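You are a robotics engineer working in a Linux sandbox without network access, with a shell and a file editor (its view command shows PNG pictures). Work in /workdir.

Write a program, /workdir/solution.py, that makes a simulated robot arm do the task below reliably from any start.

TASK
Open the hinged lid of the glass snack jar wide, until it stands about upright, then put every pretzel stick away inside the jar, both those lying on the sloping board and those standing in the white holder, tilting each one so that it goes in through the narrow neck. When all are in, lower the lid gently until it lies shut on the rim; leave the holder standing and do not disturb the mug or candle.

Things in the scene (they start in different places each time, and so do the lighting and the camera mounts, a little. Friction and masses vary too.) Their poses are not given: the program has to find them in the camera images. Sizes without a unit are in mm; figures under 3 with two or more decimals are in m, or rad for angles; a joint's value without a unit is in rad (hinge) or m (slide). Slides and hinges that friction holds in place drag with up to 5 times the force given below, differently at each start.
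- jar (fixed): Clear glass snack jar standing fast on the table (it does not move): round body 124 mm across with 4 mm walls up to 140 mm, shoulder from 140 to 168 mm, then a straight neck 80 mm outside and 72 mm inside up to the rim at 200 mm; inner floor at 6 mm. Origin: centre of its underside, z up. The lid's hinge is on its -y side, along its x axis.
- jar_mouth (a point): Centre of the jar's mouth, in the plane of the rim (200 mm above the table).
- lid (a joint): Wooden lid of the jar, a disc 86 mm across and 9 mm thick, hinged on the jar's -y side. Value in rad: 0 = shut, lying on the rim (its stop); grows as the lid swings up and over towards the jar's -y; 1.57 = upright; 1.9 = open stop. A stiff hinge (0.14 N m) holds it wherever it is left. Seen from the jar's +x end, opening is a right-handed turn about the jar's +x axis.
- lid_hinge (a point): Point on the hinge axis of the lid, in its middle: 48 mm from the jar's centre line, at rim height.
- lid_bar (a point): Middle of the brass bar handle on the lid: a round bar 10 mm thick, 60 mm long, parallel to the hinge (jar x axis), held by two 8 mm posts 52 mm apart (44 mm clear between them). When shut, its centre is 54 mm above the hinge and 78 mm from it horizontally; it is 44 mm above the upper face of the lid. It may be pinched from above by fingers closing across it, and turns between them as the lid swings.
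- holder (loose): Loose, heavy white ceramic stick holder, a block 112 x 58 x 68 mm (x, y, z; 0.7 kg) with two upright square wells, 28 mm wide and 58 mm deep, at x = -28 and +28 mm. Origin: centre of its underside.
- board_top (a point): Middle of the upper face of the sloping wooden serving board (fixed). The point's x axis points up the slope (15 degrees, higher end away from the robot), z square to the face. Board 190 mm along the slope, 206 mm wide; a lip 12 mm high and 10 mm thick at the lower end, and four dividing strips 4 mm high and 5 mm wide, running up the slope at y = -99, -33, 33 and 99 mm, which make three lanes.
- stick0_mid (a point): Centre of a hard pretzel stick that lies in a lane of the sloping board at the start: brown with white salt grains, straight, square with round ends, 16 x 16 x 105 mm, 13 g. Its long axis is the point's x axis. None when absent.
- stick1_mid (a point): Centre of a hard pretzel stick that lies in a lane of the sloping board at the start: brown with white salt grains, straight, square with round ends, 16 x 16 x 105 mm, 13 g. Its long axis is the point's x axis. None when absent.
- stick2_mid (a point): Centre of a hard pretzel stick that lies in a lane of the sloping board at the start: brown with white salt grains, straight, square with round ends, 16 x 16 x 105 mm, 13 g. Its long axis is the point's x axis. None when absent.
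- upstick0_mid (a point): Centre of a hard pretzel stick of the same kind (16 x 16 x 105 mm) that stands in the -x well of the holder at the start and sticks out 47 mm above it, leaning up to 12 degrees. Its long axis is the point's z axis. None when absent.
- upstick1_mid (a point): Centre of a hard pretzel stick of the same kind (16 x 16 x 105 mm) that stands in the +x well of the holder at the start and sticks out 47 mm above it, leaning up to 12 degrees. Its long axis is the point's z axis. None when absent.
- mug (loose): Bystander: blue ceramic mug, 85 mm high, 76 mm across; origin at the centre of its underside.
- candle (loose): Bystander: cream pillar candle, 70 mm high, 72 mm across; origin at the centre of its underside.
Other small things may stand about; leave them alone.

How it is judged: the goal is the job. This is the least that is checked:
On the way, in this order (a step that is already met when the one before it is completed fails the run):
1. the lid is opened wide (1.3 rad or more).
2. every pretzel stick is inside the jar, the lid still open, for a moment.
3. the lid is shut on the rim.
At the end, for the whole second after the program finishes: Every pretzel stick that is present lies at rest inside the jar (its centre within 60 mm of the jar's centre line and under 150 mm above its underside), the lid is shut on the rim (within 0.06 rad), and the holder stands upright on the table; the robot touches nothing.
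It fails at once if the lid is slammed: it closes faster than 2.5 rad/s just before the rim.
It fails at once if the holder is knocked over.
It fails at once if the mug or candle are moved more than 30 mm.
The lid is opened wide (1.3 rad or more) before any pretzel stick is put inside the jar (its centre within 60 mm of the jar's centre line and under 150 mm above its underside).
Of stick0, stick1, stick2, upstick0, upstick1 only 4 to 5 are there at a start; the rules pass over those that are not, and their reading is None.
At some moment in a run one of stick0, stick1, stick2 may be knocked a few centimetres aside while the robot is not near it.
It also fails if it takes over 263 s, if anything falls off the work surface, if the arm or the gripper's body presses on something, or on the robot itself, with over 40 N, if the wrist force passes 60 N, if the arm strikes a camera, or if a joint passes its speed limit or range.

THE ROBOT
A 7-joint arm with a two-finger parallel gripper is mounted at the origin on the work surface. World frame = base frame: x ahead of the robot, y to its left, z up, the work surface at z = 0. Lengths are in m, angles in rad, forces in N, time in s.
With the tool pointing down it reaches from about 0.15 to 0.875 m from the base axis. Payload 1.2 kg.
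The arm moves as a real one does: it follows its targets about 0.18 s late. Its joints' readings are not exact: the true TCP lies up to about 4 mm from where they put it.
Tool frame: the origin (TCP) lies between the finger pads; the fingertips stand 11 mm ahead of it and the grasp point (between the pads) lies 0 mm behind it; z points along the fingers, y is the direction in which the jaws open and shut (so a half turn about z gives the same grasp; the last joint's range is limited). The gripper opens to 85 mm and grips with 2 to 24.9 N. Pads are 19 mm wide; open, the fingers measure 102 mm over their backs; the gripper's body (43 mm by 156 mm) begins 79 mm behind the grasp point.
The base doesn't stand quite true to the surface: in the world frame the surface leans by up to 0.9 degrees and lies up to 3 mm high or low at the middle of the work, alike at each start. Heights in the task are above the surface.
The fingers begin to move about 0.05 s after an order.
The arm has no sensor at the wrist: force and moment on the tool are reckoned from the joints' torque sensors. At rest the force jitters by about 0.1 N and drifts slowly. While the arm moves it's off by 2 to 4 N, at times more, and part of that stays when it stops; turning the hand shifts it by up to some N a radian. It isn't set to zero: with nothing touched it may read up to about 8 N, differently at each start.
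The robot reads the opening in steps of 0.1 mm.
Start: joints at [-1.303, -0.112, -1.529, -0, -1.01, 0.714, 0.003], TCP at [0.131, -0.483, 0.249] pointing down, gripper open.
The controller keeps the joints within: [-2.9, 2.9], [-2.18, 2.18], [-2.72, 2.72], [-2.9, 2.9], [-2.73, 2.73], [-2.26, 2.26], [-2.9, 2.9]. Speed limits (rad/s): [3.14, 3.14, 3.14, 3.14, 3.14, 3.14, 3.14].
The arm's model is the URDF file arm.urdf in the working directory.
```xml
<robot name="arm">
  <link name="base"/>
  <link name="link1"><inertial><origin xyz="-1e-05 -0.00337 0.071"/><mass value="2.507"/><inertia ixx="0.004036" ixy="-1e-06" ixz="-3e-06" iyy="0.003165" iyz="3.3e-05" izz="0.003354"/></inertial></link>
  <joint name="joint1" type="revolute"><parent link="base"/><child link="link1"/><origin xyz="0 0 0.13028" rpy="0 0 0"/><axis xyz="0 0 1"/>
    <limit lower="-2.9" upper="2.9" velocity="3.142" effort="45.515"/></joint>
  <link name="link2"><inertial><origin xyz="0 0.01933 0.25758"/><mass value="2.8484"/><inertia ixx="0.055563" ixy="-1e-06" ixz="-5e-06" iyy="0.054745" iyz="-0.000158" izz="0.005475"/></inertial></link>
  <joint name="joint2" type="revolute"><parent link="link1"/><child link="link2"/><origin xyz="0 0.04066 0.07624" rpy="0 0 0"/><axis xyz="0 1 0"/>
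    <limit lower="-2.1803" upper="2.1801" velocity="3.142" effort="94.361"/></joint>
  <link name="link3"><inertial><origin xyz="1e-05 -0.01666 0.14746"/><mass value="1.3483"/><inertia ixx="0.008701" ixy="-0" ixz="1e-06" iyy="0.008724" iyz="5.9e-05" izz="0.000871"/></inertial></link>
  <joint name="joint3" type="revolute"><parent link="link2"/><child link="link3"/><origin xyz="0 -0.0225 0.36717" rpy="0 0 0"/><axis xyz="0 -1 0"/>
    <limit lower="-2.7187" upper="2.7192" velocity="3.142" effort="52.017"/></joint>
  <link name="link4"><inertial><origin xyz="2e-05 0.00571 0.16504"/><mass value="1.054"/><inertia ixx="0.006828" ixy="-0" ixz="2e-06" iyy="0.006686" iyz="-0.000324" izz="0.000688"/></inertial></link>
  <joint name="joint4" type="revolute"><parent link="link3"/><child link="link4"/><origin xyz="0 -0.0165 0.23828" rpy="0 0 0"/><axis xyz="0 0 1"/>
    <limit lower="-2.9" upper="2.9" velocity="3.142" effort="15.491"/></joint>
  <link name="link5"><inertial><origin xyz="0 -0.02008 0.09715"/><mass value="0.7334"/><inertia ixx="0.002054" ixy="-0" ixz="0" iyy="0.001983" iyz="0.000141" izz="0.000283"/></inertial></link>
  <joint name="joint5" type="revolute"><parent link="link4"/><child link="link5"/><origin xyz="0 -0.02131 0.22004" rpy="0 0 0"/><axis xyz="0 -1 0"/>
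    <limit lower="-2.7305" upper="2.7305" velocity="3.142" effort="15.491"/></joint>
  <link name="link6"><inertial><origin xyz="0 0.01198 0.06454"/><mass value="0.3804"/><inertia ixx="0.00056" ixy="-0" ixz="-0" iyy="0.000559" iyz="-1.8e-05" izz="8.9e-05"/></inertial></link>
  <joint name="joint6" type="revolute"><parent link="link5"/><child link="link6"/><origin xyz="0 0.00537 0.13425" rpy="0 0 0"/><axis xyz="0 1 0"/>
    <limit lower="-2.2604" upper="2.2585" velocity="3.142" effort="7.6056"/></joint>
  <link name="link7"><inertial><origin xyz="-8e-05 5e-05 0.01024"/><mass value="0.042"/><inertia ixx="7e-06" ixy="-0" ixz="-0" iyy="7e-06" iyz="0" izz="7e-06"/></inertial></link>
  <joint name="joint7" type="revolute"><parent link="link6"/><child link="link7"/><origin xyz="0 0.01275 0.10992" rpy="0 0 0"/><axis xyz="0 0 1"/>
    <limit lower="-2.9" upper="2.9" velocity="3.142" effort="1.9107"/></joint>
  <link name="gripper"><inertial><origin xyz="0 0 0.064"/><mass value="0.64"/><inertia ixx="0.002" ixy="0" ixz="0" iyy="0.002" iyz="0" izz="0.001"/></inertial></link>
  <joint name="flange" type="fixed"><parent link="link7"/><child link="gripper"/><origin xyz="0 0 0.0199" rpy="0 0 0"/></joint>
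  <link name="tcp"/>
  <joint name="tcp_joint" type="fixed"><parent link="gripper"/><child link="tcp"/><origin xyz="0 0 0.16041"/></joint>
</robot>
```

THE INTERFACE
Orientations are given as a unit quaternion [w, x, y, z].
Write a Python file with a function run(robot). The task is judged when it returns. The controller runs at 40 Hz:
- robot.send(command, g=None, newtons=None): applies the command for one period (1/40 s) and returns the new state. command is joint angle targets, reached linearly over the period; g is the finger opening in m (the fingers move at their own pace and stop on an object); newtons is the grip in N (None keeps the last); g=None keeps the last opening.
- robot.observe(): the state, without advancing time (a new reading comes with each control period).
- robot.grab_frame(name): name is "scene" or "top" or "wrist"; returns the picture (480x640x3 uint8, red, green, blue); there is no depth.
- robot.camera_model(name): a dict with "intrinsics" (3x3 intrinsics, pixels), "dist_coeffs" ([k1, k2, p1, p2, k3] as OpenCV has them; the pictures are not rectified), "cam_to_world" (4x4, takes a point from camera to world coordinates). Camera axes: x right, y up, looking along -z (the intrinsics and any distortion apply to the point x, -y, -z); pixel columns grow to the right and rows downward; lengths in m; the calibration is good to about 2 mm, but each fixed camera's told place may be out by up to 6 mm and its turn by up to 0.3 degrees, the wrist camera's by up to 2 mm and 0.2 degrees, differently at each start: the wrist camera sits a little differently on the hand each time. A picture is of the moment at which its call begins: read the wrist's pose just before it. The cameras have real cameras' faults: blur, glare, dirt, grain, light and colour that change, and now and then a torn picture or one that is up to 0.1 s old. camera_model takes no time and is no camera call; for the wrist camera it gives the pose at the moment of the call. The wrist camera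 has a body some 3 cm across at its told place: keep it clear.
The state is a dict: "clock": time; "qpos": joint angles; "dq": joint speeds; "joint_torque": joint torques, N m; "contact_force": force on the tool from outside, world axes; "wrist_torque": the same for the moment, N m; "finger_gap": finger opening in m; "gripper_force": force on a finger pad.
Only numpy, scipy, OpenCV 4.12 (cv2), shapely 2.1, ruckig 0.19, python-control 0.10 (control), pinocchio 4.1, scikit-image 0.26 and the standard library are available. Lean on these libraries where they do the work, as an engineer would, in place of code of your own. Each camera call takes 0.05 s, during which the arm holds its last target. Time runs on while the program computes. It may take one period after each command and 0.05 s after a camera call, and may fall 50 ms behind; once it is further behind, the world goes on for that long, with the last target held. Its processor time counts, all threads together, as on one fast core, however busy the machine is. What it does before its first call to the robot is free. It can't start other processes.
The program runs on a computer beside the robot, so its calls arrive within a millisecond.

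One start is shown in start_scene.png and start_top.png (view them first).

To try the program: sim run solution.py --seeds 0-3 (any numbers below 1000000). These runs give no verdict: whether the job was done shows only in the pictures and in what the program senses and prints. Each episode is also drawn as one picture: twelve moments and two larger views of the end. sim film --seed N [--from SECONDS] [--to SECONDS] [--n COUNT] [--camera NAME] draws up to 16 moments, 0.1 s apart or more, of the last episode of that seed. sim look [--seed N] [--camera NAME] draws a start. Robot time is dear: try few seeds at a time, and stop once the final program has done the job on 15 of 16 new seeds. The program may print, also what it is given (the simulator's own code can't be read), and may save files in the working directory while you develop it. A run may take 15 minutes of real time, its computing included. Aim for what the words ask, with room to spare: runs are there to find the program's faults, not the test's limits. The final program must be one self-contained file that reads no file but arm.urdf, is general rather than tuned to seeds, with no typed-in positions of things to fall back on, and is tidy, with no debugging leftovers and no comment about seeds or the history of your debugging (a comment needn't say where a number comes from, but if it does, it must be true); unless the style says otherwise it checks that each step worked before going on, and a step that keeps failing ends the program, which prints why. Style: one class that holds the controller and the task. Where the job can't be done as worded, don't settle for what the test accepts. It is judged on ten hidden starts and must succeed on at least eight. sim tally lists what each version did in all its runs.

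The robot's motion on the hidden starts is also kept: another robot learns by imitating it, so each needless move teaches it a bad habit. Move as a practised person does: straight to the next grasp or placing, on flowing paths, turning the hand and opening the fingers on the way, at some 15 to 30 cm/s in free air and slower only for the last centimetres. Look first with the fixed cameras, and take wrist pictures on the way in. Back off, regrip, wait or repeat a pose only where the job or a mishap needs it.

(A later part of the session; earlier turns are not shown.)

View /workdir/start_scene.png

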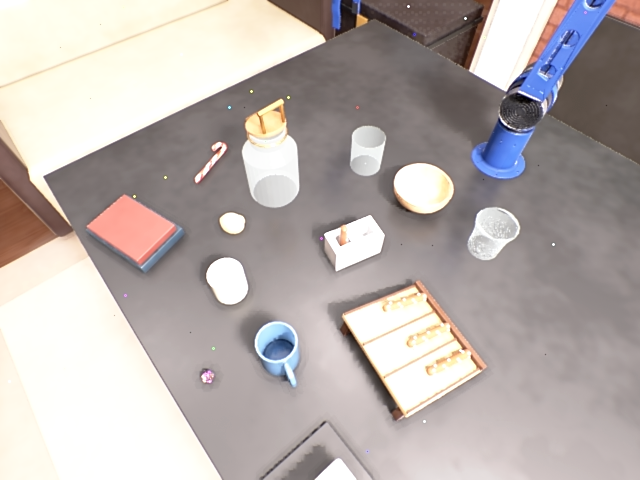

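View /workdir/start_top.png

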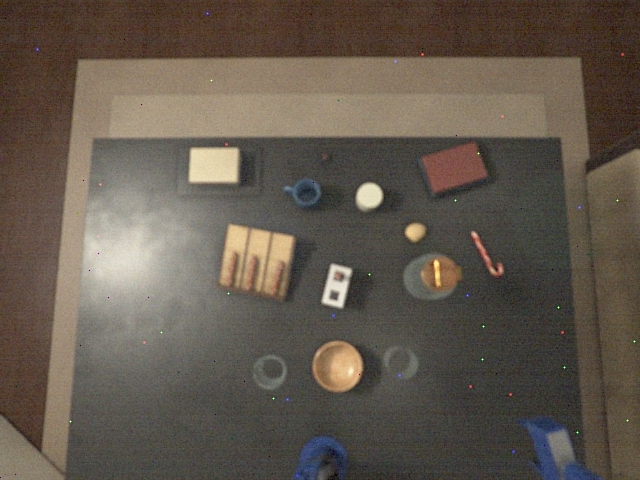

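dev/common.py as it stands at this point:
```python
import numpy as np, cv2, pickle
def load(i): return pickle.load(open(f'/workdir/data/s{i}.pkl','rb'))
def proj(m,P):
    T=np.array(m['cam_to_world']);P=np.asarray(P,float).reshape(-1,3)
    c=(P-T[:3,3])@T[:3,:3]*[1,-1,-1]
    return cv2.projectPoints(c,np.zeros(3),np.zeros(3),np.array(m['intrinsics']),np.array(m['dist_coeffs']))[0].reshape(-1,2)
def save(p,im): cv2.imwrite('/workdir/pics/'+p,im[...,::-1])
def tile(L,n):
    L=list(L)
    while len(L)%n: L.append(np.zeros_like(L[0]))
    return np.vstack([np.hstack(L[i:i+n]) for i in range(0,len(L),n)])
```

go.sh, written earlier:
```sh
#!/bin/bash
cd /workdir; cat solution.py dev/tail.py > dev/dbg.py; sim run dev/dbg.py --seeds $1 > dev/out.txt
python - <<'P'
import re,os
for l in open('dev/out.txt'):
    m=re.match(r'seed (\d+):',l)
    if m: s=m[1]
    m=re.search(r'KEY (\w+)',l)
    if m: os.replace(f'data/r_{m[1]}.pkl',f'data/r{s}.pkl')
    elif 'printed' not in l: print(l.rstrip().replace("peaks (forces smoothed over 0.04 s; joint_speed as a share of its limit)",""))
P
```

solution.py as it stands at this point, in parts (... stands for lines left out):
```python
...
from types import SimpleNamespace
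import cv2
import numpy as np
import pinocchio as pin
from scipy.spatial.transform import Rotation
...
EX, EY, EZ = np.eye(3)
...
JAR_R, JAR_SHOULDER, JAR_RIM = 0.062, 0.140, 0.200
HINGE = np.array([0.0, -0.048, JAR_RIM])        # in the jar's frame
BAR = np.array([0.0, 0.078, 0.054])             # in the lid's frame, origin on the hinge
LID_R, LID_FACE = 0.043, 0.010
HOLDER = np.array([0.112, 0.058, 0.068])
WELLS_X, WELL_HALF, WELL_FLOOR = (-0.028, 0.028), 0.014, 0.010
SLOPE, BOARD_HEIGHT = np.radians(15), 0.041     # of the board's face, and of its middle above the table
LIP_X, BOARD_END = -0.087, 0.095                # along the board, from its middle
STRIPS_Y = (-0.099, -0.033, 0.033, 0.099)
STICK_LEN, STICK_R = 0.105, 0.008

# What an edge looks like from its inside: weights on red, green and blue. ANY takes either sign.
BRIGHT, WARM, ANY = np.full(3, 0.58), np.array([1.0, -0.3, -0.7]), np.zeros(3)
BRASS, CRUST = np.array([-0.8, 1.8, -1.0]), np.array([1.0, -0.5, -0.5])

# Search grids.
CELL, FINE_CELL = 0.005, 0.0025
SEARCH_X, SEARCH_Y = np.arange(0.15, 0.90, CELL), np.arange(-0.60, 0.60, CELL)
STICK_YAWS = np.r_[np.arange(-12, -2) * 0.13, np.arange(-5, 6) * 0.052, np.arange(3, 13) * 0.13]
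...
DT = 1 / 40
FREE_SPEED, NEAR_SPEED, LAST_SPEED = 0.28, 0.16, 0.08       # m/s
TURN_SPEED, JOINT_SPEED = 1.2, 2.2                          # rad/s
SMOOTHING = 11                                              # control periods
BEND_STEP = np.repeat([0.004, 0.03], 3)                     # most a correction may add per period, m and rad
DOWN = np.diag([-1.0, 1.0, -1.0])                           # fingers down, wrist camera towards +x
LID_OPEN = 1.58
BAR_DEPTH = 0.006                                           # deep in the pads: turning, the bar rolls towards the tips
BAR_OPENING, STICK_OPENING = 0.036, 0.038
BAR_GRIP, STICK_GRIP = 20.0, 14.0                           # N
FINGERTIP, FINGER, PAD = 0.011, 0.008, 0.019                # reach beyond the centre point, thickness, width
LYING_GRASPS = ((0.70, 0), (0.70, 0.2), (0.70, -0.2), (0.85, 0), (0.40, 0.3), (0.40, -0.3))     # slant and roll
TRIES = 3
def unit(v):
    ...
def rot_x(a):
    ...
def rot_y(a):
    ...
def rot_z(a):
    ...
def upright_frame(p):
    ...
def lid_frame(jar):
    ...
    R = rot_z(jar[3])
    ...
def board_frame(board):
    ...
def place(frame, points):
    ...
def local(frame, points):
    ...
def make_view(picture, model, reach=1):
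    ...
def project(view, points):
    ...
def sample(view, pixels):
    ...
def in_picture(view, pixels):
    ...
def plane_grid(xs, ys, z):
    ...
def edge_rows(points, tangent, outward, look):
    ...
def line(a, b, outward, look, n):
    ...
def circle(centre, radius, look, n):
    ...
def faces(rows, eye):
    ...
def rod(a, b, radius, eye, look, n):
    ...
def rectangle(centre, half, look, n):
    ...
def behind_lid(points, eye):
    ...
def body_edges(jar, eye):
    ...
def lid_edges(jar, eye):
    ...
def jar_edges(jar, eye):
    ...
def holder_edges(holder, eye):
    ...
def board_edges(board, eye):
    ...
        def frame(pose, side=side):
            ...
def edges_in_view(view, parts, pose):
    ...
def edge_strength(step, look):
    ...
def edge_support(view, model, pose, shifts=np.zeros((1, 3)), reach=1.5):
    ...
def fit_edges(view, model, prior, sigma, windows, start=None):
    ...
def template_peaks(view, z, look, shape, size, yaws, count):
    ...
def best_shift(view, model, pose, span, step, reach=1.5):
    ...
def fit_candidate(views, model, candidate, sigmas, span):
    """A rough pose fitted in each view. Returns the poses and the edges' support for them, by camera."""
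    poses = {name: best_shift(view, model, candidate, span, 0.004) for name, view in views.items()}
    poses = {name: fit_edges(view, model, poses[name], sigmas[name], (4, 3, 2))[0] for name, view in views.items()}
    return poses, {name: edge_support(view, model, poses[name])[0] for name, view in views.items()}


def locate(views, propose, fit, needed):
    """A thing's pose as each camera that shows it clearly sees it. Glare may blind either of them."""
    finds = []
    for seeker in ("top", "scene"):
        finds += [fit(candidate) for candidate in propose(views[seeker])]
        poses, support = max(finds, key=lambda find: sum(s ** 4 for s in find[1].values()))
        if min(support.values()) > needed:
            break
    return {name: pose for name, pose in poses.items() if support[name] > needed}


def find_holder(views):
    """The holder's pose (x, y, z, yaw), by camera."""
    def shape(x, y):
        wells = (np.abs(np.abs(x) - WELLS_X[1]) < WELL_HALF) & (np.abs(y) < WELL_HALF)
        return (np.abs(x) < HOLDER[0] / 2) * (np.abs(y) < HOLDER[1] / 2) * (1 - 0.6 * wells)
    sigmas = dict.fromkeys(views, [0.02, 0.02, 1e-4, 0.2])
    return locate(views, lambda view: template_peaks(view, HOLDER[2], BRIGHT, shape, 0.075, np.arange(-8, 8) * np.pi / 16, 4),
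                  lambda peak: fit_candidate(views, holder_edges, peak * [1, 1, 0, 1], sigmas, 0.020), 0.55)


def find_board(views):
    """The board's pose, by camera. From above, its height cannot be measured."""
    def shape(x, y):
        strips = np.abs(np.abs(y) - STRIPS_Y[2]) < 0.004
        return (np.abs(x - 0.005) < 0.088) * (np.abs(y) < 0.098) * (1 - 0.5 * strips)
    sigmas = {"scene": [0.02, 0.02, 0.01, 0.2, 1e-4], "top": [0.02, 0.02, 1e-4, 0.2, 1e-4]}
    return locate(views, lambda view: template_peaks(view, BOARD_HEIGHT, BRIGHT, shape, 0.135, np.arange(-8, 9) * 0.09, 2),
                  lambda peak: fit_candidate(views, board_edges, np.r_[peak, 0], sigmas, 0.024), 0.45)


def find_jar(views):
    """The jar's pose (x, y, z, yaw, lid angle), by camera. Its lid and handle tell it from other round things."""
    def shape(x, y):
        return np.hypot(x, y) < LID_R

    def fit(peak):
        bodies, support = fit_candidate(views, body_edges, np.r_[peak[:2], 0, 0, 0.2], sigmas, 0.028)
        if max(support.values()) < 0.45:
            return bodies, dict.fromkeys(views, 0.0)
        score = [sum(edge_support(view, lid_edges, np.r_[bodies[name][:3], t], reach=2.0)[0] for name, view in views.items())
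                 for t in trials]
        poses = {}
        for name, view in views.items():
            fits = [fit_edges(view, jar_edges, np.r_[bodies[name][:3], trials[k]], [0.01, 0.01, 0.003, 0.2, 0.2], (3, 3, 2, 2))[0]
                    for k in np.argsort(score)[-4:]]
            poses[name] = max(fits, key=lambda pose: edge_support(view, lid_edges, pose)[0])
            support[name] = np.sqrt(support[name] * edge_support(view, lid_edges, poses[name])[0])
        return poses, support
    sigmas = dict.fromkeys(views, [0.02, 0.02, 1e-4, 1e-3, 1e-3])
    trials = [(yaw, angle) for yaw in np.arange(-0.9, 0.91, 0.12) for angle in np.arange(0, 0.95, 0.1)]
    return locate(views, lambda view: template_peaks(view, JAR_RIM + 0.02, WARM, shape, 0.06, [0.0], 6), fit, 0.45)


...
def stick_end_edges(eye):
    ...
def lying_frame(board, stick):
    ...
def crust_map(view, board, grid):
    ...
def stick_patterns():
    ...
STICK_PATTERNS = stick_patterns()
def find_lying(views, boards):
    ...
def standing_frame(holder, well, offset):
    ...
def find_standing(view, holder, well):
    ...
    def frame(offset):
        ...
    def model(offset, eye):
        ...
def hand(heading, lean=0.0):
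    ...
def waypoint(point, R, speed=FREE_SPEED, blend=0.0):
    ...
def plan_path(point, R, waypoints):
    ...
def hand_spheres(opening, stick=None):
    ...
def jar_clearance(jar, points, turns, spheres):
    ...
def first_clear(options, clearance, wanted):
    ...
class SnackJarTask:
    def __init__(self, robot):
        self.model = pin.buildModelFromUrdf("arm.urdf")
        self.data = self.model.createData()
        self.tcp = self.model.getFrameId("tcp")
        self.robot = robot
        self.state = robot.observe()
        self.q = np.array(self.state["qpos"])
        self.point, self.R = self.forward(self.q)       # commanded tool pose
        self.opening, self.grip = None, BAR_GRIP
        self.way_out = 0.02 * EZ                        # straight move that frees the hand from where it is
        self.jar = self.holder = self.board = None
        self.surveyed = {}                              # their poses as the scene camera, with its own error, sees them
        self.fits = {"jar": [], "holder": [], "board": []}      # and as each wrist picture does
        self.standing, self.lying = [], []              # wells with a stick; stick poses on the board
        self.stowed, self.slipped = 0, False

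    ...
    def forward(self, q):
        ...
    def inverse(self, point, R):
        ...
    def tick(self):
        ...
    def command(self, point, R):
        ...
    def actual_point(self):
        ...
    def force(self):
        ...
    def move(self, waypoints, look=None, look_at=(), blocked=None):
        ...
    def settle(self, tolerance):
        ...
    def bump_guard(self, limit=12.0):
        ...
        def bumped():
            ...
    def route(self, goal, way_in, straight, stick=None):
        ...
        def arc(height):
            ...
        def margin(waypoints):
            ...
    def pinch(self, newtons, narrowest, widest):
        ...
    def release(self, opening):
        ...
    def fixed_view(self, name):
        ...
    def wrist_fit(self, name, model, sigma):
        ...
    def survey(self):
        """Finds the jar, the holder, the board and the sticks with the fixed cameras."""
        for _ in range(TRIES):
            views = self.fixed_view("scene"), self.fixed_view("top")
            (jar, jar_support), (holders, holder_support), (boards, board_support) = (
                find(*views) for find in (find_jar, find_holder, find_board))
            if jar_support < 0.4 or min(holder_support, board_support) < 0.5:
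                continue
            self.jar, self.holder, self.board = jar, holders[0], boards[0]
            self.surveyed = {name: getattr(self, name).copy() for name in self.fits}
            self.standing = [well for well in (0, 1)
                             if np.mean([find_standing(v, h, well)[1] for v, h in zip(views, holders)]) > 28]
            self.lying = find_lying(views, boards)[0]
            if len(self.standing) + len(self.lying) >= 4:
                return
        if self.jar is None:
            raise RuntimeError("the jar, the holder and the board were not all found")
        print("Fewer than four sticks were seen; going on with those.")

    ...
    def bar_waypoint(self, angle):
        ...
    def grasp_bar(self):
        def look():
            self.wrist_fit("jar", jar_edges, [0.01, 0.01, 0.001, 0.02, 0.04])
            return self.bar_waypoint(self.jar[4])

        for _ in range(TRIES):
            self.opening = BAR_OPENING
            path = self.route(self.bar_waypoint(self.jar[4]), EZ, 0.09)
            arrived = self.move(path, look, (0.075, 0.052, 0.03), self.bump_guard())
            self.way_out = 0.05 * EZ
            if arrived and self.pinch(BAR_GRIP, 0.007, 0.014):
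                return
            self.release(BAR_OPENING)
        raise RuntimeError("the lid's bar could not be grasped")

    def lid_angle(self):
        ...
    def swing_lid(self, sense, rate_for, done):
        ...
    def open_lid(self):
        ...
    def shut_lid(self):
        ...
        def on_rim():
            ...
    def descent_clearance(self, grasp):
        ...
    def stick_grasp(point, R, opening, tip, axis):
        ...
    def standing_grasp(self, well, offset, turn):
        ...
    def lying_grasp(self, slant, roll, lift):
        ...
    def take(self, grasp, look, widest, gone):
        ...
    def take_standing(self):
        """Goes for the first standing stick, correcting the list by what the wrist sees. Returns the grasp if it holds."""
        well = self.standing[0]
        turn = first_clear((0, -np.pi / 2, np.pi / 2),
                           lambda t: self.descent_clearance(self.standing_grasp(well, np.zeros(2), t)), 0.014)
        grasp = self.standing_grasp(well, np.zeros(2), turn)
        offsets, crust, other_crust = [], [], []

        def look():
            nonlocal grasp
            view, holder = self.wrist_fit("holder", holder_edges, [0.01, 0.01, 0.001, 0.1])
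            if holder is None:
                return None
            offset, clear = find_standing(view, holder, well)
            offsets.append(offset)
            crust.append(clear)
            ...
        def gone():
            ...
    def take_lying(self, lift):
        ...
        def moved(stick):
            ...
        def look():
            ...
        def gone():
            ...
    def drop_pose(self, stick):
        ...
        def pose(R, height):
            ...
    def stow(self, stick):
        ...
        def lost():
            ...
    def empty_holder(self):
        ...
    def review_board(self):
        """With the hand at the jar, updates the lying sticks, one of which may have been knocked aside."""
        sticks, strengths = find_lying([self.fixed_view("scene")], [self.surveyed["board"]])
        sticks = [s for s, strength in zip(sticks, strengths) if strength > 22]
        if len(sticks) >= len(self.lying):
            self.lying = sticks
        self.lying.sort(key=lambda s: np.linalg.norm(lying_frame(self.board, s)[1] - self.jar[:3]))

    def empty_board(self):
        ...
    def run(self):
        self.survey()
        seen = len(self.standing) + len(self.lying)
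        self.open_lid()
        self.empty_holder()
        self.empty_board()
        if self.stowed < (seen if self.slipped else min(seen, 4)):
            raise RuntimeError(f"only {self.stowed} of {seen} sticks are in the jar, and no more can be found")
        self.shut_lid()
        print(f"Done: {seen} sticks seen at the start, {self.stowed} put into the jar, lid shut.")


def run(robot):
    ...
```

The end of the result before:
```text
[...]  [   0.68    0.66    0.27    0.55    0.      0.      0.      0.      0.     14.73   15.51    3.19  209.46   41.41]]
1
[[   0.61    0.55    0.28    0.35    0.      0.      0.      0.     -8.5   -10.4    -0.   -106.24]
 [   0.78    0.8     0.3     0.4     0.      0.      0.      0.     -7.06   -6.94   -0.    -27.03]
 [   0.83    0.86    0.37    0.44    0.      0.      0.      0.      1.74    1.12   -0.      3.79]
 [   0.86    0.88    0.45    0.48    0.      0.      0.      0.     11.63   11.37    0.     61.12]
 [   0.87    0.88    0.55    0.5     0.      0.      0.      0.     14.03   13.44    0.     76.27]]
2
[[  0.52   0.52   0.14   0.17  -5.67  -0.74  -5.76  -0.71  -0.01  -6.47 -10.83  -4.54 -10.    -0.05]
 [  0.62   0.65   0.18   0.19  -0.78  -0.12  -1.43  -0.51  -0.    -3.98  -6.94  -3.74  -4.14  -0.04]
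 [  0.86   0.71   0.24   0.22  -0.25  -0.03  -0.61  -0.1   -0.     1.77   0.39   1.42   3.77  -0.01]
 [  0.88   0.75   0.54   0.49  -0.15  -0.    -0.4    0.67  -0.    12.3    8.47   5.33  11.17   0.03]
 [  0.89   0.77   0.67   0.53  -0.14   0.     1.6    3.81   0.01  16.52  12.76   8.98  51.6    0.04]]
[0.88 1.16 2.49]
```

```bash
cd /workdir && python - <<'E'
s=open('solution.py').read()
def rep(a,b):
    global s
    assert s.count(a)==1,a
    s=s.replace(a,b)
a=s.index('def locate'); b=s.index('def find_holder')
s=s[:a]+'''def locate(views, propose, fit, sure):
    """A thing's pose as each camera that shows it clearly sees it. Glare may blind either of them."""
    finds = []
    for candidate in (c for name in ("top", "scene") for c in propose(views[name])):
        finds.append(fit(candidate))
        if min(finds[-1][1].values()) > sure:
            break
    poses, support = max(finds, key=lambda find: sum(s ** 4 for s in find[1].values()))
    return {name: pose for name, pose in poses.items() if support[name] > 0.48}


'''+s[b:]
rep("sigmas, 0.020), 0.55)","sigmas, 0.020), 0.6)")
rep("sigmas, 0.024), 0.45)","sigmas, 0.024), 0.6)")
rep("6), fit, 0.45)","6), fit, 0.5)")
rep('''    sigmas = dict.fromkeys(views, [0.02, 0.02, 1e-4, 0.2])
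    return locate(views, lambda view: template_peaks(view, HOLDER[2], BRIGHT, shape, 0.075, np.arange(-8, 8) * np.pi / 16, 4),
''','''    sigmas, yaws = dict.fromkeys(views, [0.02, 0.02, 1e-4, 0.2]), np.arange(-8, 8) * np.pi / 16
    return locate(views, lambda view: template_peaks(view, HOLDER[2], BRIGHT, shape, 0.075, yaws, 4),
''')
rep('''        score = [sum(edge_support(view, lid_edges, np.r_[bodies[name][:3], t], reach=2.0)[0] for name, view in views.items())
                 for t in trials]
''','''        score = sum(np.array([edge_support(view, lid_edges, np.r_[bodies[name][:3], t], reach=2.0)[0] for t in trials])
                    for name, view in views.items())
''')
rep('''            fits = [fit_edges(view, jar_edges, np.r_[bodies[name][:3], trials[k]], [0.01, 0.01, 0.003, 0.2, 0.2], (3, 3, 2, 2))[0]
                    for k in np.argsort(score)[-4:]]
''','''            starts = [np.r_[bodies[name][:3], trials[k]] for k in np.argsort(score)[-4:]]
            fits = [fit_edges(view, jar_edges, start, [0.01, 0.01, 0.003, 0.2, 0.2], (3, 3, 2, 2))[0] for start in starts]
''')
rep('''        self.surveyed = {}                              # their poses as the scene camera, with its own error, sees them
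''','''        self.camera = {}                                # the fixed camera that shows each of them best
        self.surveyed = {}                              # their poses as that camera, with its own error, sees them
''')
a=s.index('            views = self.fixed_view("scene"), self'); b=s.index('            if len(self.standing) + len(self.lying) >= 4')
s=s[:a]+'''            views = {name: self.fixed_view(name) for name in ("scene", "top")}
            found = {"jar": find_jar(views), "holder": find_holder(views), "board": find_board(views)}
            if not all(found.values()):
                continue
            for name, poses in found.items():
                self.camera[name] = "scene" if "scene" in poses else "top"
                self.surveyed[name] = poses[self.camera[name]]
                setattr(self, name, self.surveyed[name].copy())
            self.standing = [well for well in (0, 1)
                             if np.mean([find_standing(views[c], h, well)[1] for c, h in found["holder"].items()]) > 28]
            self.lying = find_lying([views[c] for c in found["board"]], found["board"].values())[0]
'''+s[b:]
rep('''        def look():
            self.wrist_fit("jar", jar_edges, [0.01, 0.01, 0.001, 0.02, 0.04])
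''','''        doubt = [0.02, 0.04] if self.camera["jar"] == "scene" else [0.1, 0.1]      # of the yaw and the lid's angle

        def look():
            self.wrist_fit("jar", jar_edges, [0.01, 0.01, 0.001] + doubt)
''')
rep('''[self.fixed_view("scene")], [self.surveyed["board"]])''','''[self.fixed_view(self.camera["board"])], [self.surveyed["board"]])''')
open('solution.py','w').write(s)
E
cat > dev/g4.py <<'E'
import sys,time; sys.path.insert(0,'/workdir')
import v4
from solution import *
from common import *
np.set_printoptions(precision=0,suppress=True,linewidth=200)
rng=np.random.default_rng(0)
def glare(im,c,s):
    y,x=np.mgrid[:480,:640]; return np.clip(im+(330*np.exp(-((x-c[0])**2+(y-c[1])**2)/(2*s*s)))[...,None],0,255).astype(np.uint8)
def survey(V):
    F=[f(V) for f in(find_jar,find_holder,find_board)]
    if not all(F): return F,None,None
    st=[w for w in(0,1) if np.mean([find_standing(V[c],h,w)[1] for c,h in F[1].items()])>28]
    return F,st,find_lying([V[c] for c in F[2]],F[2].values())[0]
def one(i):
    d=load(i);I={n:np.sort(d[n][:3],0)[1] for n in('scene','top')};V={n:make_view(I[n],d[n+'_m']) for n in I}
    t=time.time();F0,st0,ly0=survey(V);t=time.time()-t
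    o=[f'{i} t={t:.2f} {[list(f) for f in F0 if len(f)<2]} n={len(st0)}+{len(ly0)}']
    for cam in I:
        for k in range(3):
            p=list(F0[k].values())[0][:3]+[0,0,(.12,.05,0)[k]]
            c=project(V[cam],p)+np.random.default_rng(i*7+k).normal(0,15,2)
            W=dict(V);W[cam]=make_view(glare(I[cam],c,75 if cam=='scene' else 55),d[cam+'_m'])
            F,st,ly=survey(W); bad=[]
            for m in range(3):
                if not F[m]: bad.append(f'none{m}');continue
                e=list(F[m].values())[0]-list(F0[m].values())[0]
                if m==1: e[3]=(e[3]+np.pi/2)%np.pi-np.pi/2
                if np.linalg.norm(e[:3])>.023 or np.abs(e[3:]).max()>.12: bad.append(f'{m}{list(F[m])}{e*1e3}')
            if st is not None and (len(st)!=len(st0) or len(ly)!=len(ly0)): bad.append(f'n={len(st)}+{len(ly)}')
            if bad: o.append(f'   {cam}{k} {bad}')
    return '\n'.join(o)
from multiprocessing import Pool
for r in Pool(4).imap(one,list(range(48))+[203]): print(r)
E
cd dev && OMP_NUM_THREADS=1 python g4.py
```

```text
0 t=0.81 [] n=2+2
   top1 ['none1']
1 t=0.69 [] n=2+3
   scene0 ["0['top'][  -3.   14.    3. -373.  383.]"]
2 t=0.63 [] n=2+3
   top0 ['none1']
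   top1 ['none1']
3 t=0.69 [] n=2+2
   top1 ['none1']
4 t=0.71 [] n=1+3
   top0 ["0['scene'][   0.   -0.    1. -387.   45.]"]
   top1 ['none1']
5 t=0.53 [] n=1+3
   top1 ["1['scene'][   4.    9.   -0. -285.]"]
   top2 ["1['scene'][   4.    9.   -0. -285.]"]
6 t=0.49 [] n=2+3
   scene0 ["0['top'][  -1.    1.    1.   49. -378.]"]
   top1 ['none1']
7 t=0.61 [] n=2+3
8 t=0.66 [] n=2+2
   top0 ['n=2+3']
   top1 ["1['top'][  39.  518.   -0. 1530.]", 'n=0+2']
   top2 ['n=2+3']
9 t=0.73 [] n=2+2
10 t=0.68 [] n=1+3
   top1 ["1['scene'][ -3.  10.  -0. 320.]"]
11 t=0.51 [] n=1+3
   top1 ['none1']
12 t=0.63 [] n=2+2
   top0 ['none1']
   top1 ['none1']
13 t=0.61 [] n=2+2
   scene0 ['n=1+2']
   scene1 ['n=1+2']
   scene2 ['n=1+2']
14 t=0.58 [] n=1+3
15 t=0.58 [] n=2+2
16 t=0.44 [] n=2+2
17 t=0.51 [] n=2+2
   top1 ['none1']
18 t=0.67 [] n=2+2
19 t=0.52 [] n=2+3
   scene1 ['n=2+2']
20 t=0.66 [] n=2+2
21 t=0.71 [] n=2+3
   scene0 ["0['top'][  10.   10.    2.  -29. -189.]"]
   scene1 ["0['top'][  10.   10.    2.  -29. -189.]"]
22 t=0.62 [] n=2+3
   scene0 ['n=0+3']
23 t=0.66 [] n=2+2
   top0 ["1['scene'][   26.   441.     0. -1558.]"]
   top1 ["1['scene'][   26.   441.     0. -1558.]"]
24 t=0.60 [] n=1+3
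   scene0 ['n=0+3']
   top1 ['none1']
25 t=0.76 [] n=1+3
   scene0 ['n=1+2']
   top0 ['none1']
   top1 ['none1']
26 t=0.47 [] n=2+3
   scene0 ["0['top'][  -5.   -0.    2. -142.   14.]"]
   scene1 ["0['top'][  -5.   -0.    2. -142.   14.]"]
   top0 ["0['scene'][  -0.   -1.    0. -232.  -55.]"]
   top1 ['none1']
   top2 ["0['scene', 'top'][  -0.   -1.   -0. -259.  -50.]"]
27 t=0.62 [] n=2+3
   top0 ["0['top'][-284.  230.   -0. -835.  715.]", 'n=1+3']
   top1 ['none1']
   top2 ['none2']
28 t=0.62 [] n=2+2
   scene0 ["0['top'][   0.    2.    1. -204. -207.]"]
   scene1 ["0['top'][   0.    2.    1. -204. -207.]"]
   top1 ['none1']
29 t=1.03 [] n=2+3
   scene1 ["0['top'][  -0.    8.    1.  717. -173.]"]
   top1 ['none1']
30 t=0.69 [] n=2+3
   scene0 ["0['top'][  -0.    1.    1.  186. -130.]"]
   scene1 ["0['top'][  -0.    1.    1.  190. -131.]"]
   top1 ['none1']
31 t=0.69 [] n=2+3
32 t=0.53 [] n=2+2
   scene0 ['n=0+2']
   scene1 ['n=0+2']
33 t=0.53 [] n=2+3
34 t=0.69 [] n=2+3
   top0 ["1['scene'][ -5.  11.  -0. 378.]"]
   top1 ["1['top'][   8.  470.   -0. 1390.]"]
35 t=0.65 [] n=1+3
36 t=0.67 [] n=2+3
   scene0 ["0['top'][  5.  -1.   1. 212.  42.]"]
   scene1 ["0['top'][   5.   -1.    2.  863. -296.]"]
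   top1 ["0['scene', 'top'][  0.   1.   1. 166.  10.]", 'none1']
   top2 ["0['scene'][  0.   0.   1. 167.  10.]"]
37 t=0.62 [] n=2+3
   scene0 ["0['top'][   7.    0.    0. -661.  683.]"]
38 t=0.53 [] n=2+2
   scene0 ['n=2+3']
   scene1 ["0['top'][  10.   14.    3.  -60. -376.]"]
   top0 ['none1']
   top1 ['none1']
39 t=0.71 [] n=1+3
   top1 ['none1']
40 t=0.65 [] n=1+3
41 t=0.59 [] n=2+3
   top1 ["1['scene'][  -1.    5.   -0. -412.]"]
42 t=0.54 [] n=2+2
   top1 ["1['scene'][  73.  414.   -0. -228.]", 'n=0+2']
43 t=0.70 [] n=2+3
   top1 ["1['top'][   55.   501.     0. -1459.]", 'n=0+3']
44 t=0.66 [] n=2+2
   top0 ['none1']
   top1 ['none1']
45 t=1.06 [] n=2+3
   top0 ['none1']
   top1 ['none1']
46 t=0.71 [] n=2+2
   scene0 ['n=1+2']
   scene1 ['n=1+2']
   top0 ['none1']
   top1 ['none1']
47 t=0.74 [] n=2+2
   top1 ["1['scene'][ -6.  11.  -0. 406.]"]
203 t=2.92 [['top'], ['top']] n=1+3
   top0 ['none0', 'none2']
   top1 ['none1']
   top2 ['none0', 'none2']
```

```bash
cd /workdir && python - <<'E'
s=open('solution.py').read()
def rep(a,b):
    global s
    assert s.count(a)==1,a
    s=s.replace(a,b)
a=s.index('def locate'); b=s.index('def find_holder')
s=s[:a]+'''def locate(views, propose, fit, sure):
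    """A thing's pose as each camera that shows it clearly sees it. Glare may blind either of them."""
    best, found = 0.0, {}
    for candidate in (c for name in ("top", "scene") for c in propose(views[name])):
        poses, support = fit(candidate)
        merit = np.linalg.norm(list(support.values()), 4)       # one clear view counts for more than two vague ones
        if merit > best:
            best, found = merit, {name: pose for name, pose in poses.items() if support[name] > 0.48}
        if best > sure:
            break
    return found


'''+s[b:]
a=s.index('    sigmas, yaws = dict.fromkeys'); b=s.index('def find_board')
s=s[:a]+'''
    def propose(view):
        """Seen from the side, the holder's white walls blur its outline, so other turns are tried too."""
        peaks = template_peaks(view, HOLDER[2], BRIGHT, shape, 0.075, np.arange(-8, 8) * np.pi / 16, 4)
        return [np.r_[p[:2], 0, np.arctan(np.tan(p[3] + turn))] for turn in np.arange(8) * np.pi / 8 for p in peaks]
    sigmas = dict.fromkeys(views, [0.02, 0.02, 1e-4, 0.2])
    return locate(views, propose, lambda pose: fit_candidate(views, holder_edges, pose, sigmas, 0.032), 0.75)


'''+s[b:]
rep("sigmas, 0.024), 0.6)","sigmas, 0.024), 0.78)")
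rep("6), fit, 0.5)","6), fit, 0.63)")
rep('''            self.standing = [well for well in (0, 1)
                             if np.mean([find_standing(views[c], h, well)[1] for c, h in found["holder"].items()]) > 28]
''','''            # The board takes only three of the sticks, so at least one well is filled.
            crust = [np.mean([find_standing(views[c], h, well)[1] for c, h in found["holder"].items()]) for well in (0, 1)]
            self.standing = [well for well in (0, 1) if crust[well] >= min(28, max(crust))]
''')
open('solution.py','w').write(s)
E
cd dev && OMP_NUM_THREADS=1 python g4.py
```

```text
0 t=0.63 [] n=2+2
1 t=0.58 [] n=2+3
   scene0 ["0['top'][  -3.   14.    3. -373.  383.]"]
2 t=0.66 [] n=2+3
3 t=0.66 [] n=2+2
4 t=0.59 [] n=1+3
   top0 ["0['scene'][   0.   -0.    1. -387.   45.]"]
5 t=0.70 [] n=1+3
6 t=0.65 [] n=2+3
   scene0 ["0['top'][  -1.    1.    1.   49. -378.]"]
7 t=0.62 [] n=2+3
8 t=0.57 [] n=2+2
   top0 ['n=2+3']
   top2 ['n=2+3']
9 t=0.62 [] n=2+2
10 t=0.69 [] n=1+3
11 t=0.63 [] n=1+3
12 t=0.66 [] n=2+2
   top0 ['n=2+3']
13 t=0.65 [] n=2+2
   scene0 ['n=1+2']
   scene1 ['n=1+2']
   scene2 ['n=1+2']
14 t=0.72 [] n=1+3
15 t=0.75 [] n=2+2
16 t=0.65 [] n=2+2
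17 t=0.67 [] n=2+2
18 t=0.61 [] n=2+2
19 t=0.62 [] n=2+3
   scene1 ['n=2+2']
20 t=0.64 [] n=2+2
21 t=0.64 [] n=2+3
   scene0 ["0['top'][  10.   10.    2.  -29. -189.]"]
   scene1 ["0['top'][  10.   10.    2.  -29. -189.]"]
22 t=0.66 [] n=2+3
   scene0 ['n=0+3']
23 t=0.64 [] n=2+2
24 t=0.49 [] n=1+3
   scene0 ['n=0+3']
25 t=0.69 [] n=1+3
   scene0 ['n=1+2']
26 t=0.72 [] n=2+3
   scene0 ["0['top'][  -5.   -0.    2. -142.   14.]"]
   scene1 ["0['top'][  -5.   -0.    2. -142.   14.]"]
   top0 ["0['scene'][  -0.   -1.    0. -232.  -55.]"]
   top2 ["0['scene', 'top'][  -0.   -1.   -0. -259.  -50.]"]
27 t=0.62 [] n=2+3
   top0 ["0['top'][-284.  230.   -0. -835.  715.]", 'n=1+3']
   top1 ['none1']
   top2 ['none2']
28 t=0.60 [] n=2+2
   scene0 ["0['top'][   0.    2.    1. -204. -207.]"]
   scene1 ["0['top'][   0.    2.    1. -204. -207.]"]
29 t=0.79 [] n=2+3
   scene1 ["0['top'][  -0.    8.    1.  717. -173.]"]
30 t=0.53 [] n=2+3
   scene0 ["0['top'][  -0.    1.    1.  186. -130.]"]
   scene1 ["0['top'][  -0.    1.    1.  190. -131.]"]
31 t=0.52 [] n=2+3
32 t=0.61 [] n=2+2
   scene0 ['n=0+2']
   scene1 ['n=0+2']
33 t=0.63 [] n=2+3
34 t=0.62 [] n=2+3
35 t=0.61 [] n=1+3
36 t=0.61 [] n=2+3
   scene0 ["0['top'][  5.  -1.   1. 212.  42.]"]
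   scene1 ["0['top'][   5.   -1.    2.  863. -296.]"]
   top1 ["0['scene', 'top'][  0.   1.   1. 166.  10.]"]
37 t=0.63 [] n=2+3
   scene0 ["0['top'][   7.    0.    0. -661.  683.]"]
38 t=0.61 [] n=2+2
   scene0 ['n=2+3']
   scene1 ["0['top'][  10.   14.    3.  -60. -376.]"]
39 t=0.56 [] n=1+3
40 t=0.64 [] n=1+3
41 t=0.66 [] n=2+3
42 t=0.50 [] n=2+2
43 t=0.53 [] n=2+3
44 t=0.51 [] n=2+2
45 t=1.36 [] n=2+3
   scene1 ["1['scene'][ 47. 440.  -0.  15.]"]
46 t=0.44 [] n=2+2
   scene0 ['n=1+2']
   scene1 ['n=1+2']
47 t=0.65 [] n=2+2
203 t=0.51 [['top'], ['top']] n=1+3
   top0 ['none0', 'none2']
   top2 ['none0', 'none2']
```

```bash
cd /workdir && python - <<'E'
s=open('solution.py').read()
a='''        if self.stowed < (seen if self.slipped else min(seen, 4)):
            raise RuntimeError(f"only {self.stowed} of {seen} sticks are in the jar, and no more can be found")
'''
assert a in s
s=s.replace(a,'''        if self.stowed < max(FEWEST_STICKS, seen if self.slipped else 0):
            raise RuntimeError(f"only {self.stowed} sticks are in the jar, and no more can be found")
''')
s=s.replace("len(self.lying) >= 4:","len(self.lying) >= FEWEST_STICKS:")
s=s.replace("STICK_LEN, STICK_R = 0.105, 0.008\n","STICK_LEN, STICK_R = 0.105, 0.008\nFEWEST_STICKS = 4\n")
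open('solution.py','w').write(s)
E
cat dev/go.sh; dev/go.sh 203 2>&1 | tail; cat dev/ev.py | head -30
```

```text
#!/bin/bash
cd /workdir; cat solution.py dev/tail.py > dev/dbg.py; sim run dev/dbg.py --seeds $1 > dev/out.txt
python - <<'P'
import re,os
for l in open('dev/out.txt'):
    m=re.match(r'seed (\d+):',l)
    if m: s=m[1]
    m=re.search(r'KEY (\w+)',l)
    if m: os.replace(f'data/r_{m[1]}.pkl',f'data/r{s}.pkl')
    elif 'printed' not in l: print(l.rstrip().replace("peaks (forces smoothed over 0.04 s; joint_speed as a share of its limit)",""))
P
seed 203: ran (36.38 s, 0.33 s of it while the program computed)
  : {'wrist_N': 20.6, 'joint_speed': 0.49}
    Done: 4 sticks seen at the start, 4 put into the jar, lid shut.
seed 203 drawn, picture: /workdir/pics/film_105_203.png
1 run
import sys,pickle,numpy as np
np.set_printoptions(precision=4,suppress=True,linewidth=200)
for s in sys.argv[1:]:
    d=pickle.load(open(f'/workdir/data/r{s}.pkl','rb'));print('==',s)
    for n,t0,t1,r,a,gap,jar,ly,st,p in d['ev']:
        print(f'{t0:6.2f} {t1:6.2f} {n:9s}',a[0] if a else '',r,f'gap {gap*1e3:.1f}',*((jar,st,*ly) if n=='survey' else (jar,) if n=='swing_lid' else ly if n=='review_board' or (a and a[0]=='board') else (p,) if n=='pinch' else ()))
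```

View /workdir/pics/film_105_203.png

```bash
cd /workdir && python dev/ev.py 203; cat > dev/g5.py <<'E'
from common import *
d=pickle.load(open('/workdir/data/r203.pkl','rb'))
T=[p[3] for p in d['pics'] if p[0]=='top'][3::3];W=[p[3] for p in d['pics'] if p[0]=='wrist']
save('a.png',tile([cv2.resize(x,(480,360)) for x in T[:4]+W[0:3:2]+W[6:15:3]+W[-3::2]],4))
E
cd dev; python g5.py
```

View /workdir/pics/a.png

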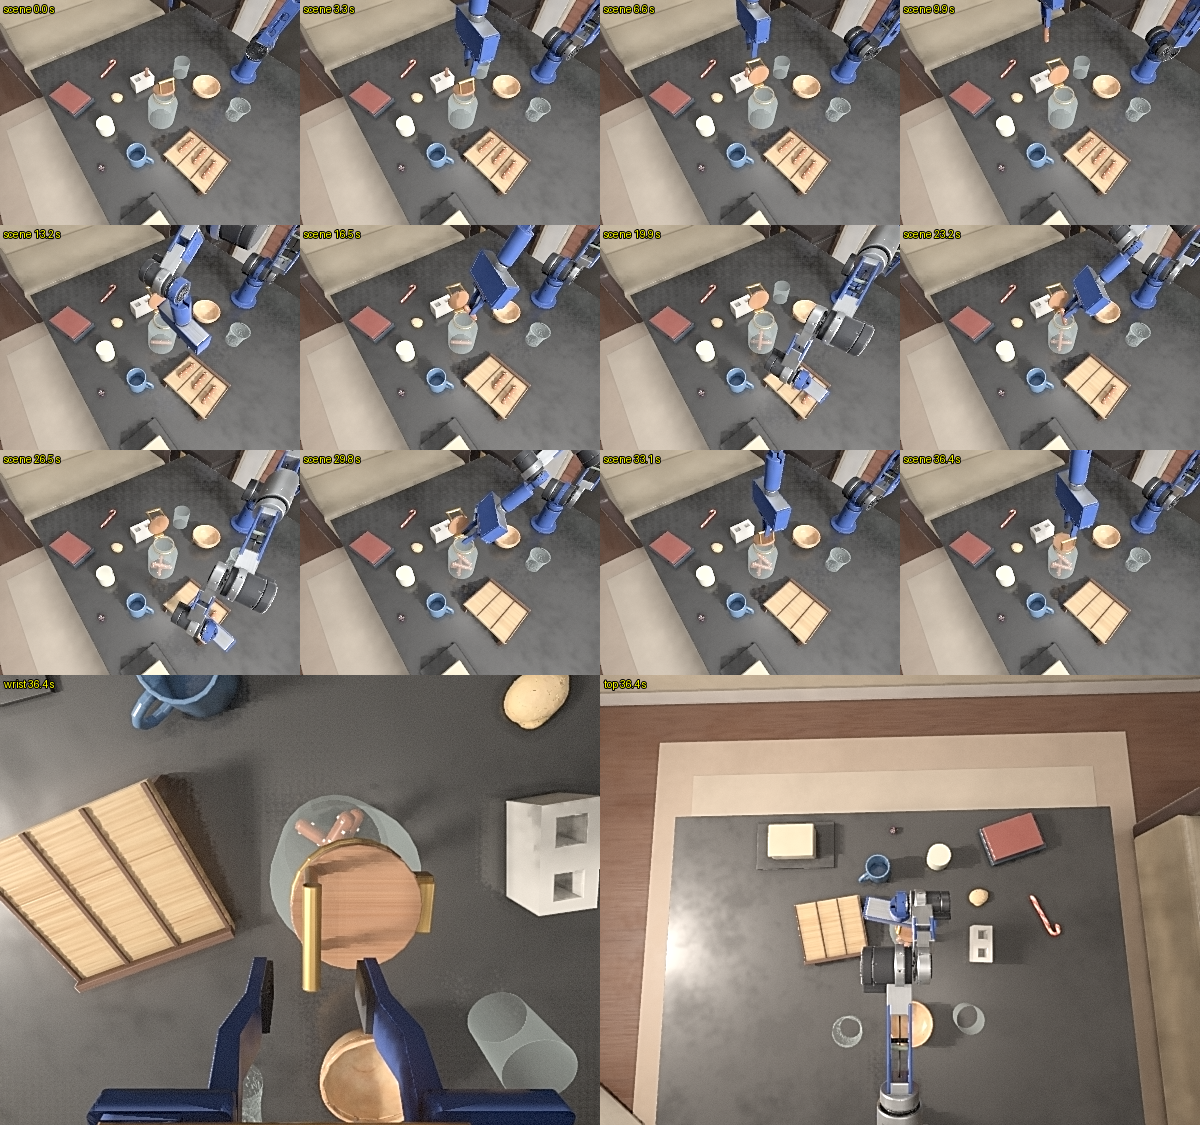

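```text
== 203
  0.00   0.00 survey     None gap 84.6 [ 0.5552 -0.037   0.0013 -0.2246  0.3207] [0] [-0.0125  0.005   0.    ] [0.01  0.065 0.   ] [-0.0125 -0.06   -0.052 ]
  3.08   3.08 wrist_fit jar [ 0.5556 -0.0432  0.0026 -0.196   0.3191] gap 36.0
  3.23   3.23 wrist_fit jar [ 0.5555 -0.0434  0.0002 -0.2539  0.3183] gap 36.0
  3.43   3.43 wrist_fit jar [ 0.5552 -0.0437 -0.0013 -0.2181  0.3046] gap 36.0
  3.93   4.31 pinch      True gap 9.5 [ 0.5575 -0.0344  0.2699]
  4.31   6.06 swing_lid  True gap 30.0 [ 0.5555 -0.0434  0.0002 -0.2181  1.5572]
  0.00   6.06 open_lid   None gap 30.0
  7.21   7.21 wrist_fit holder [ 0.5095 -0.2668  0.0006 -0.054 ] gap 38.0
  7.41   7.41 wrist_fit holder [ 0.5094 -0.2671  0.0002 -0.0563] gap 38.0
  7.61   7.61 wrist_fit holder [ 0.5097 -0.2672  0.0004 -0.0554] gap 38.0
  8.23   8.58 pinch      True gap 16.1 [ 0.4824 -0.2665  0.0954]
  8.58  12.11 stow       True gap 30.2
 12.11  12.11 review_board  None gap 30.2 [-0.005 -0.06  -0.104] [-0.0125  0.005   0.    ] [0.0075 0.065  0.    ]
 13.48  13.48 wrist_fit board [0.5645 0.1987 0.0396 0.1477 0.0001] gap 38.0 [-0.005 -0.06  -0.104] [-0.0125  0.005   0.    ] [0.0075 0.065  0.    ]
 13.68  13.68 wrist_fit board [0.5649 0.1995 0.0411 0.1501 0.0015] gap 38.0 [-0.01   -0.0575 -0.052 ] [-0.0125  0.005   0.    ] [0.0075 0.065  0.    ]
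 13.88  13.88 wrist_fit board [0.5647 0.1994 0.0411 0.1505 0.0014] gap 38.0 [-0.0088 -0.0587 -0.052 ] [-0.0125  0.005   0.    ] [0.0075 0.065  0.    ]
 14.51  14.83 pinch      True gap 15.9 [0.5808 0.1401 0.0632]
 14.83  17.53 stow       True gap 33.0
 17.53  17.53 review_board  None gap 33.0 [-0.0125  0.005   0.052 ] [0.0075 0.065  0.    ]
 19.23  19.23 wrist_fit board [0.5657 0.1991 0.0404 0.1461 0.0008] gap 38.0 [-0.0125  0.005   0.052 ] [0.0075 0.065  0.    ]
 19.43  19.43 wrist_fit board [0.5651 0.1991 0.0401 0.1479 0.0017] gap 38.0 [-0.015   0.0075  0.052 ] [0.0075 0.065  0.    ]
 19.66  19.66 wrist_fit board [0.565  0.1993 0.0405 0.1491 0.0014] gap 38.0 [-0.0138  0.0075  0.052 ] [0.0075 0.065  0.    ]
 20.26  20.61 pinch      True gap 15.9 [0.5658 0.208  0.0612]
 20.61  23.33 stow       True gap 33.0
 23.33  23.33 review_board  None gap 33.0 [0.0075 0.065  0.    ]
 25.13  25.13 wrist_fit board [0.5649 0.1988 0.0386 0.149  0.0004] gap 38.0 [0.0075 0.065  0.    ]
 25.36  25.36 wrist_fit board [0.5655 0.1988 0.0397 0.149  0.0015] gap 38.0 [0.0075 0.0675 0.    ]
 25.56  25.56 wrist_fit board [0.5657 0.199  0.0401 0.1489 0.0015] gap 38.0 [0.0088 0.0663 0.    ]
 26.16  26.51 pinch      True gap 15.9 [0.5796 0.267  0.0644]
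 26.51  29.31 stow       True gap 33.0
 29.31  29.31 review_board  None gap 33.0
 30.58  30.58 wrist_fit jar [ 0.5582 -0.0444  0.0014 -0.2309  1.5923] gap 36.0
 30.76  30.76 wrist_fit jar [ 0.5562 -0.0441  0.0001 -0.2087  1.5983] gap 36.0
 30.93  30.93 wrist_fit jar [ 0.5547 -0.043  -0.0007 -0.1944  1.6095] gap 36.0
 31.43  31.83 pinch      True gap 9.5 [ 0.5339 -0.1435  0.272 ]
 31.83  34.18 swing_lid  True gap 30.0 [ 0.5555 -0.0436  0.0002 -0.2134 -0.0138]
 29.31  34.88 shut_lid   None gap 36.0
```

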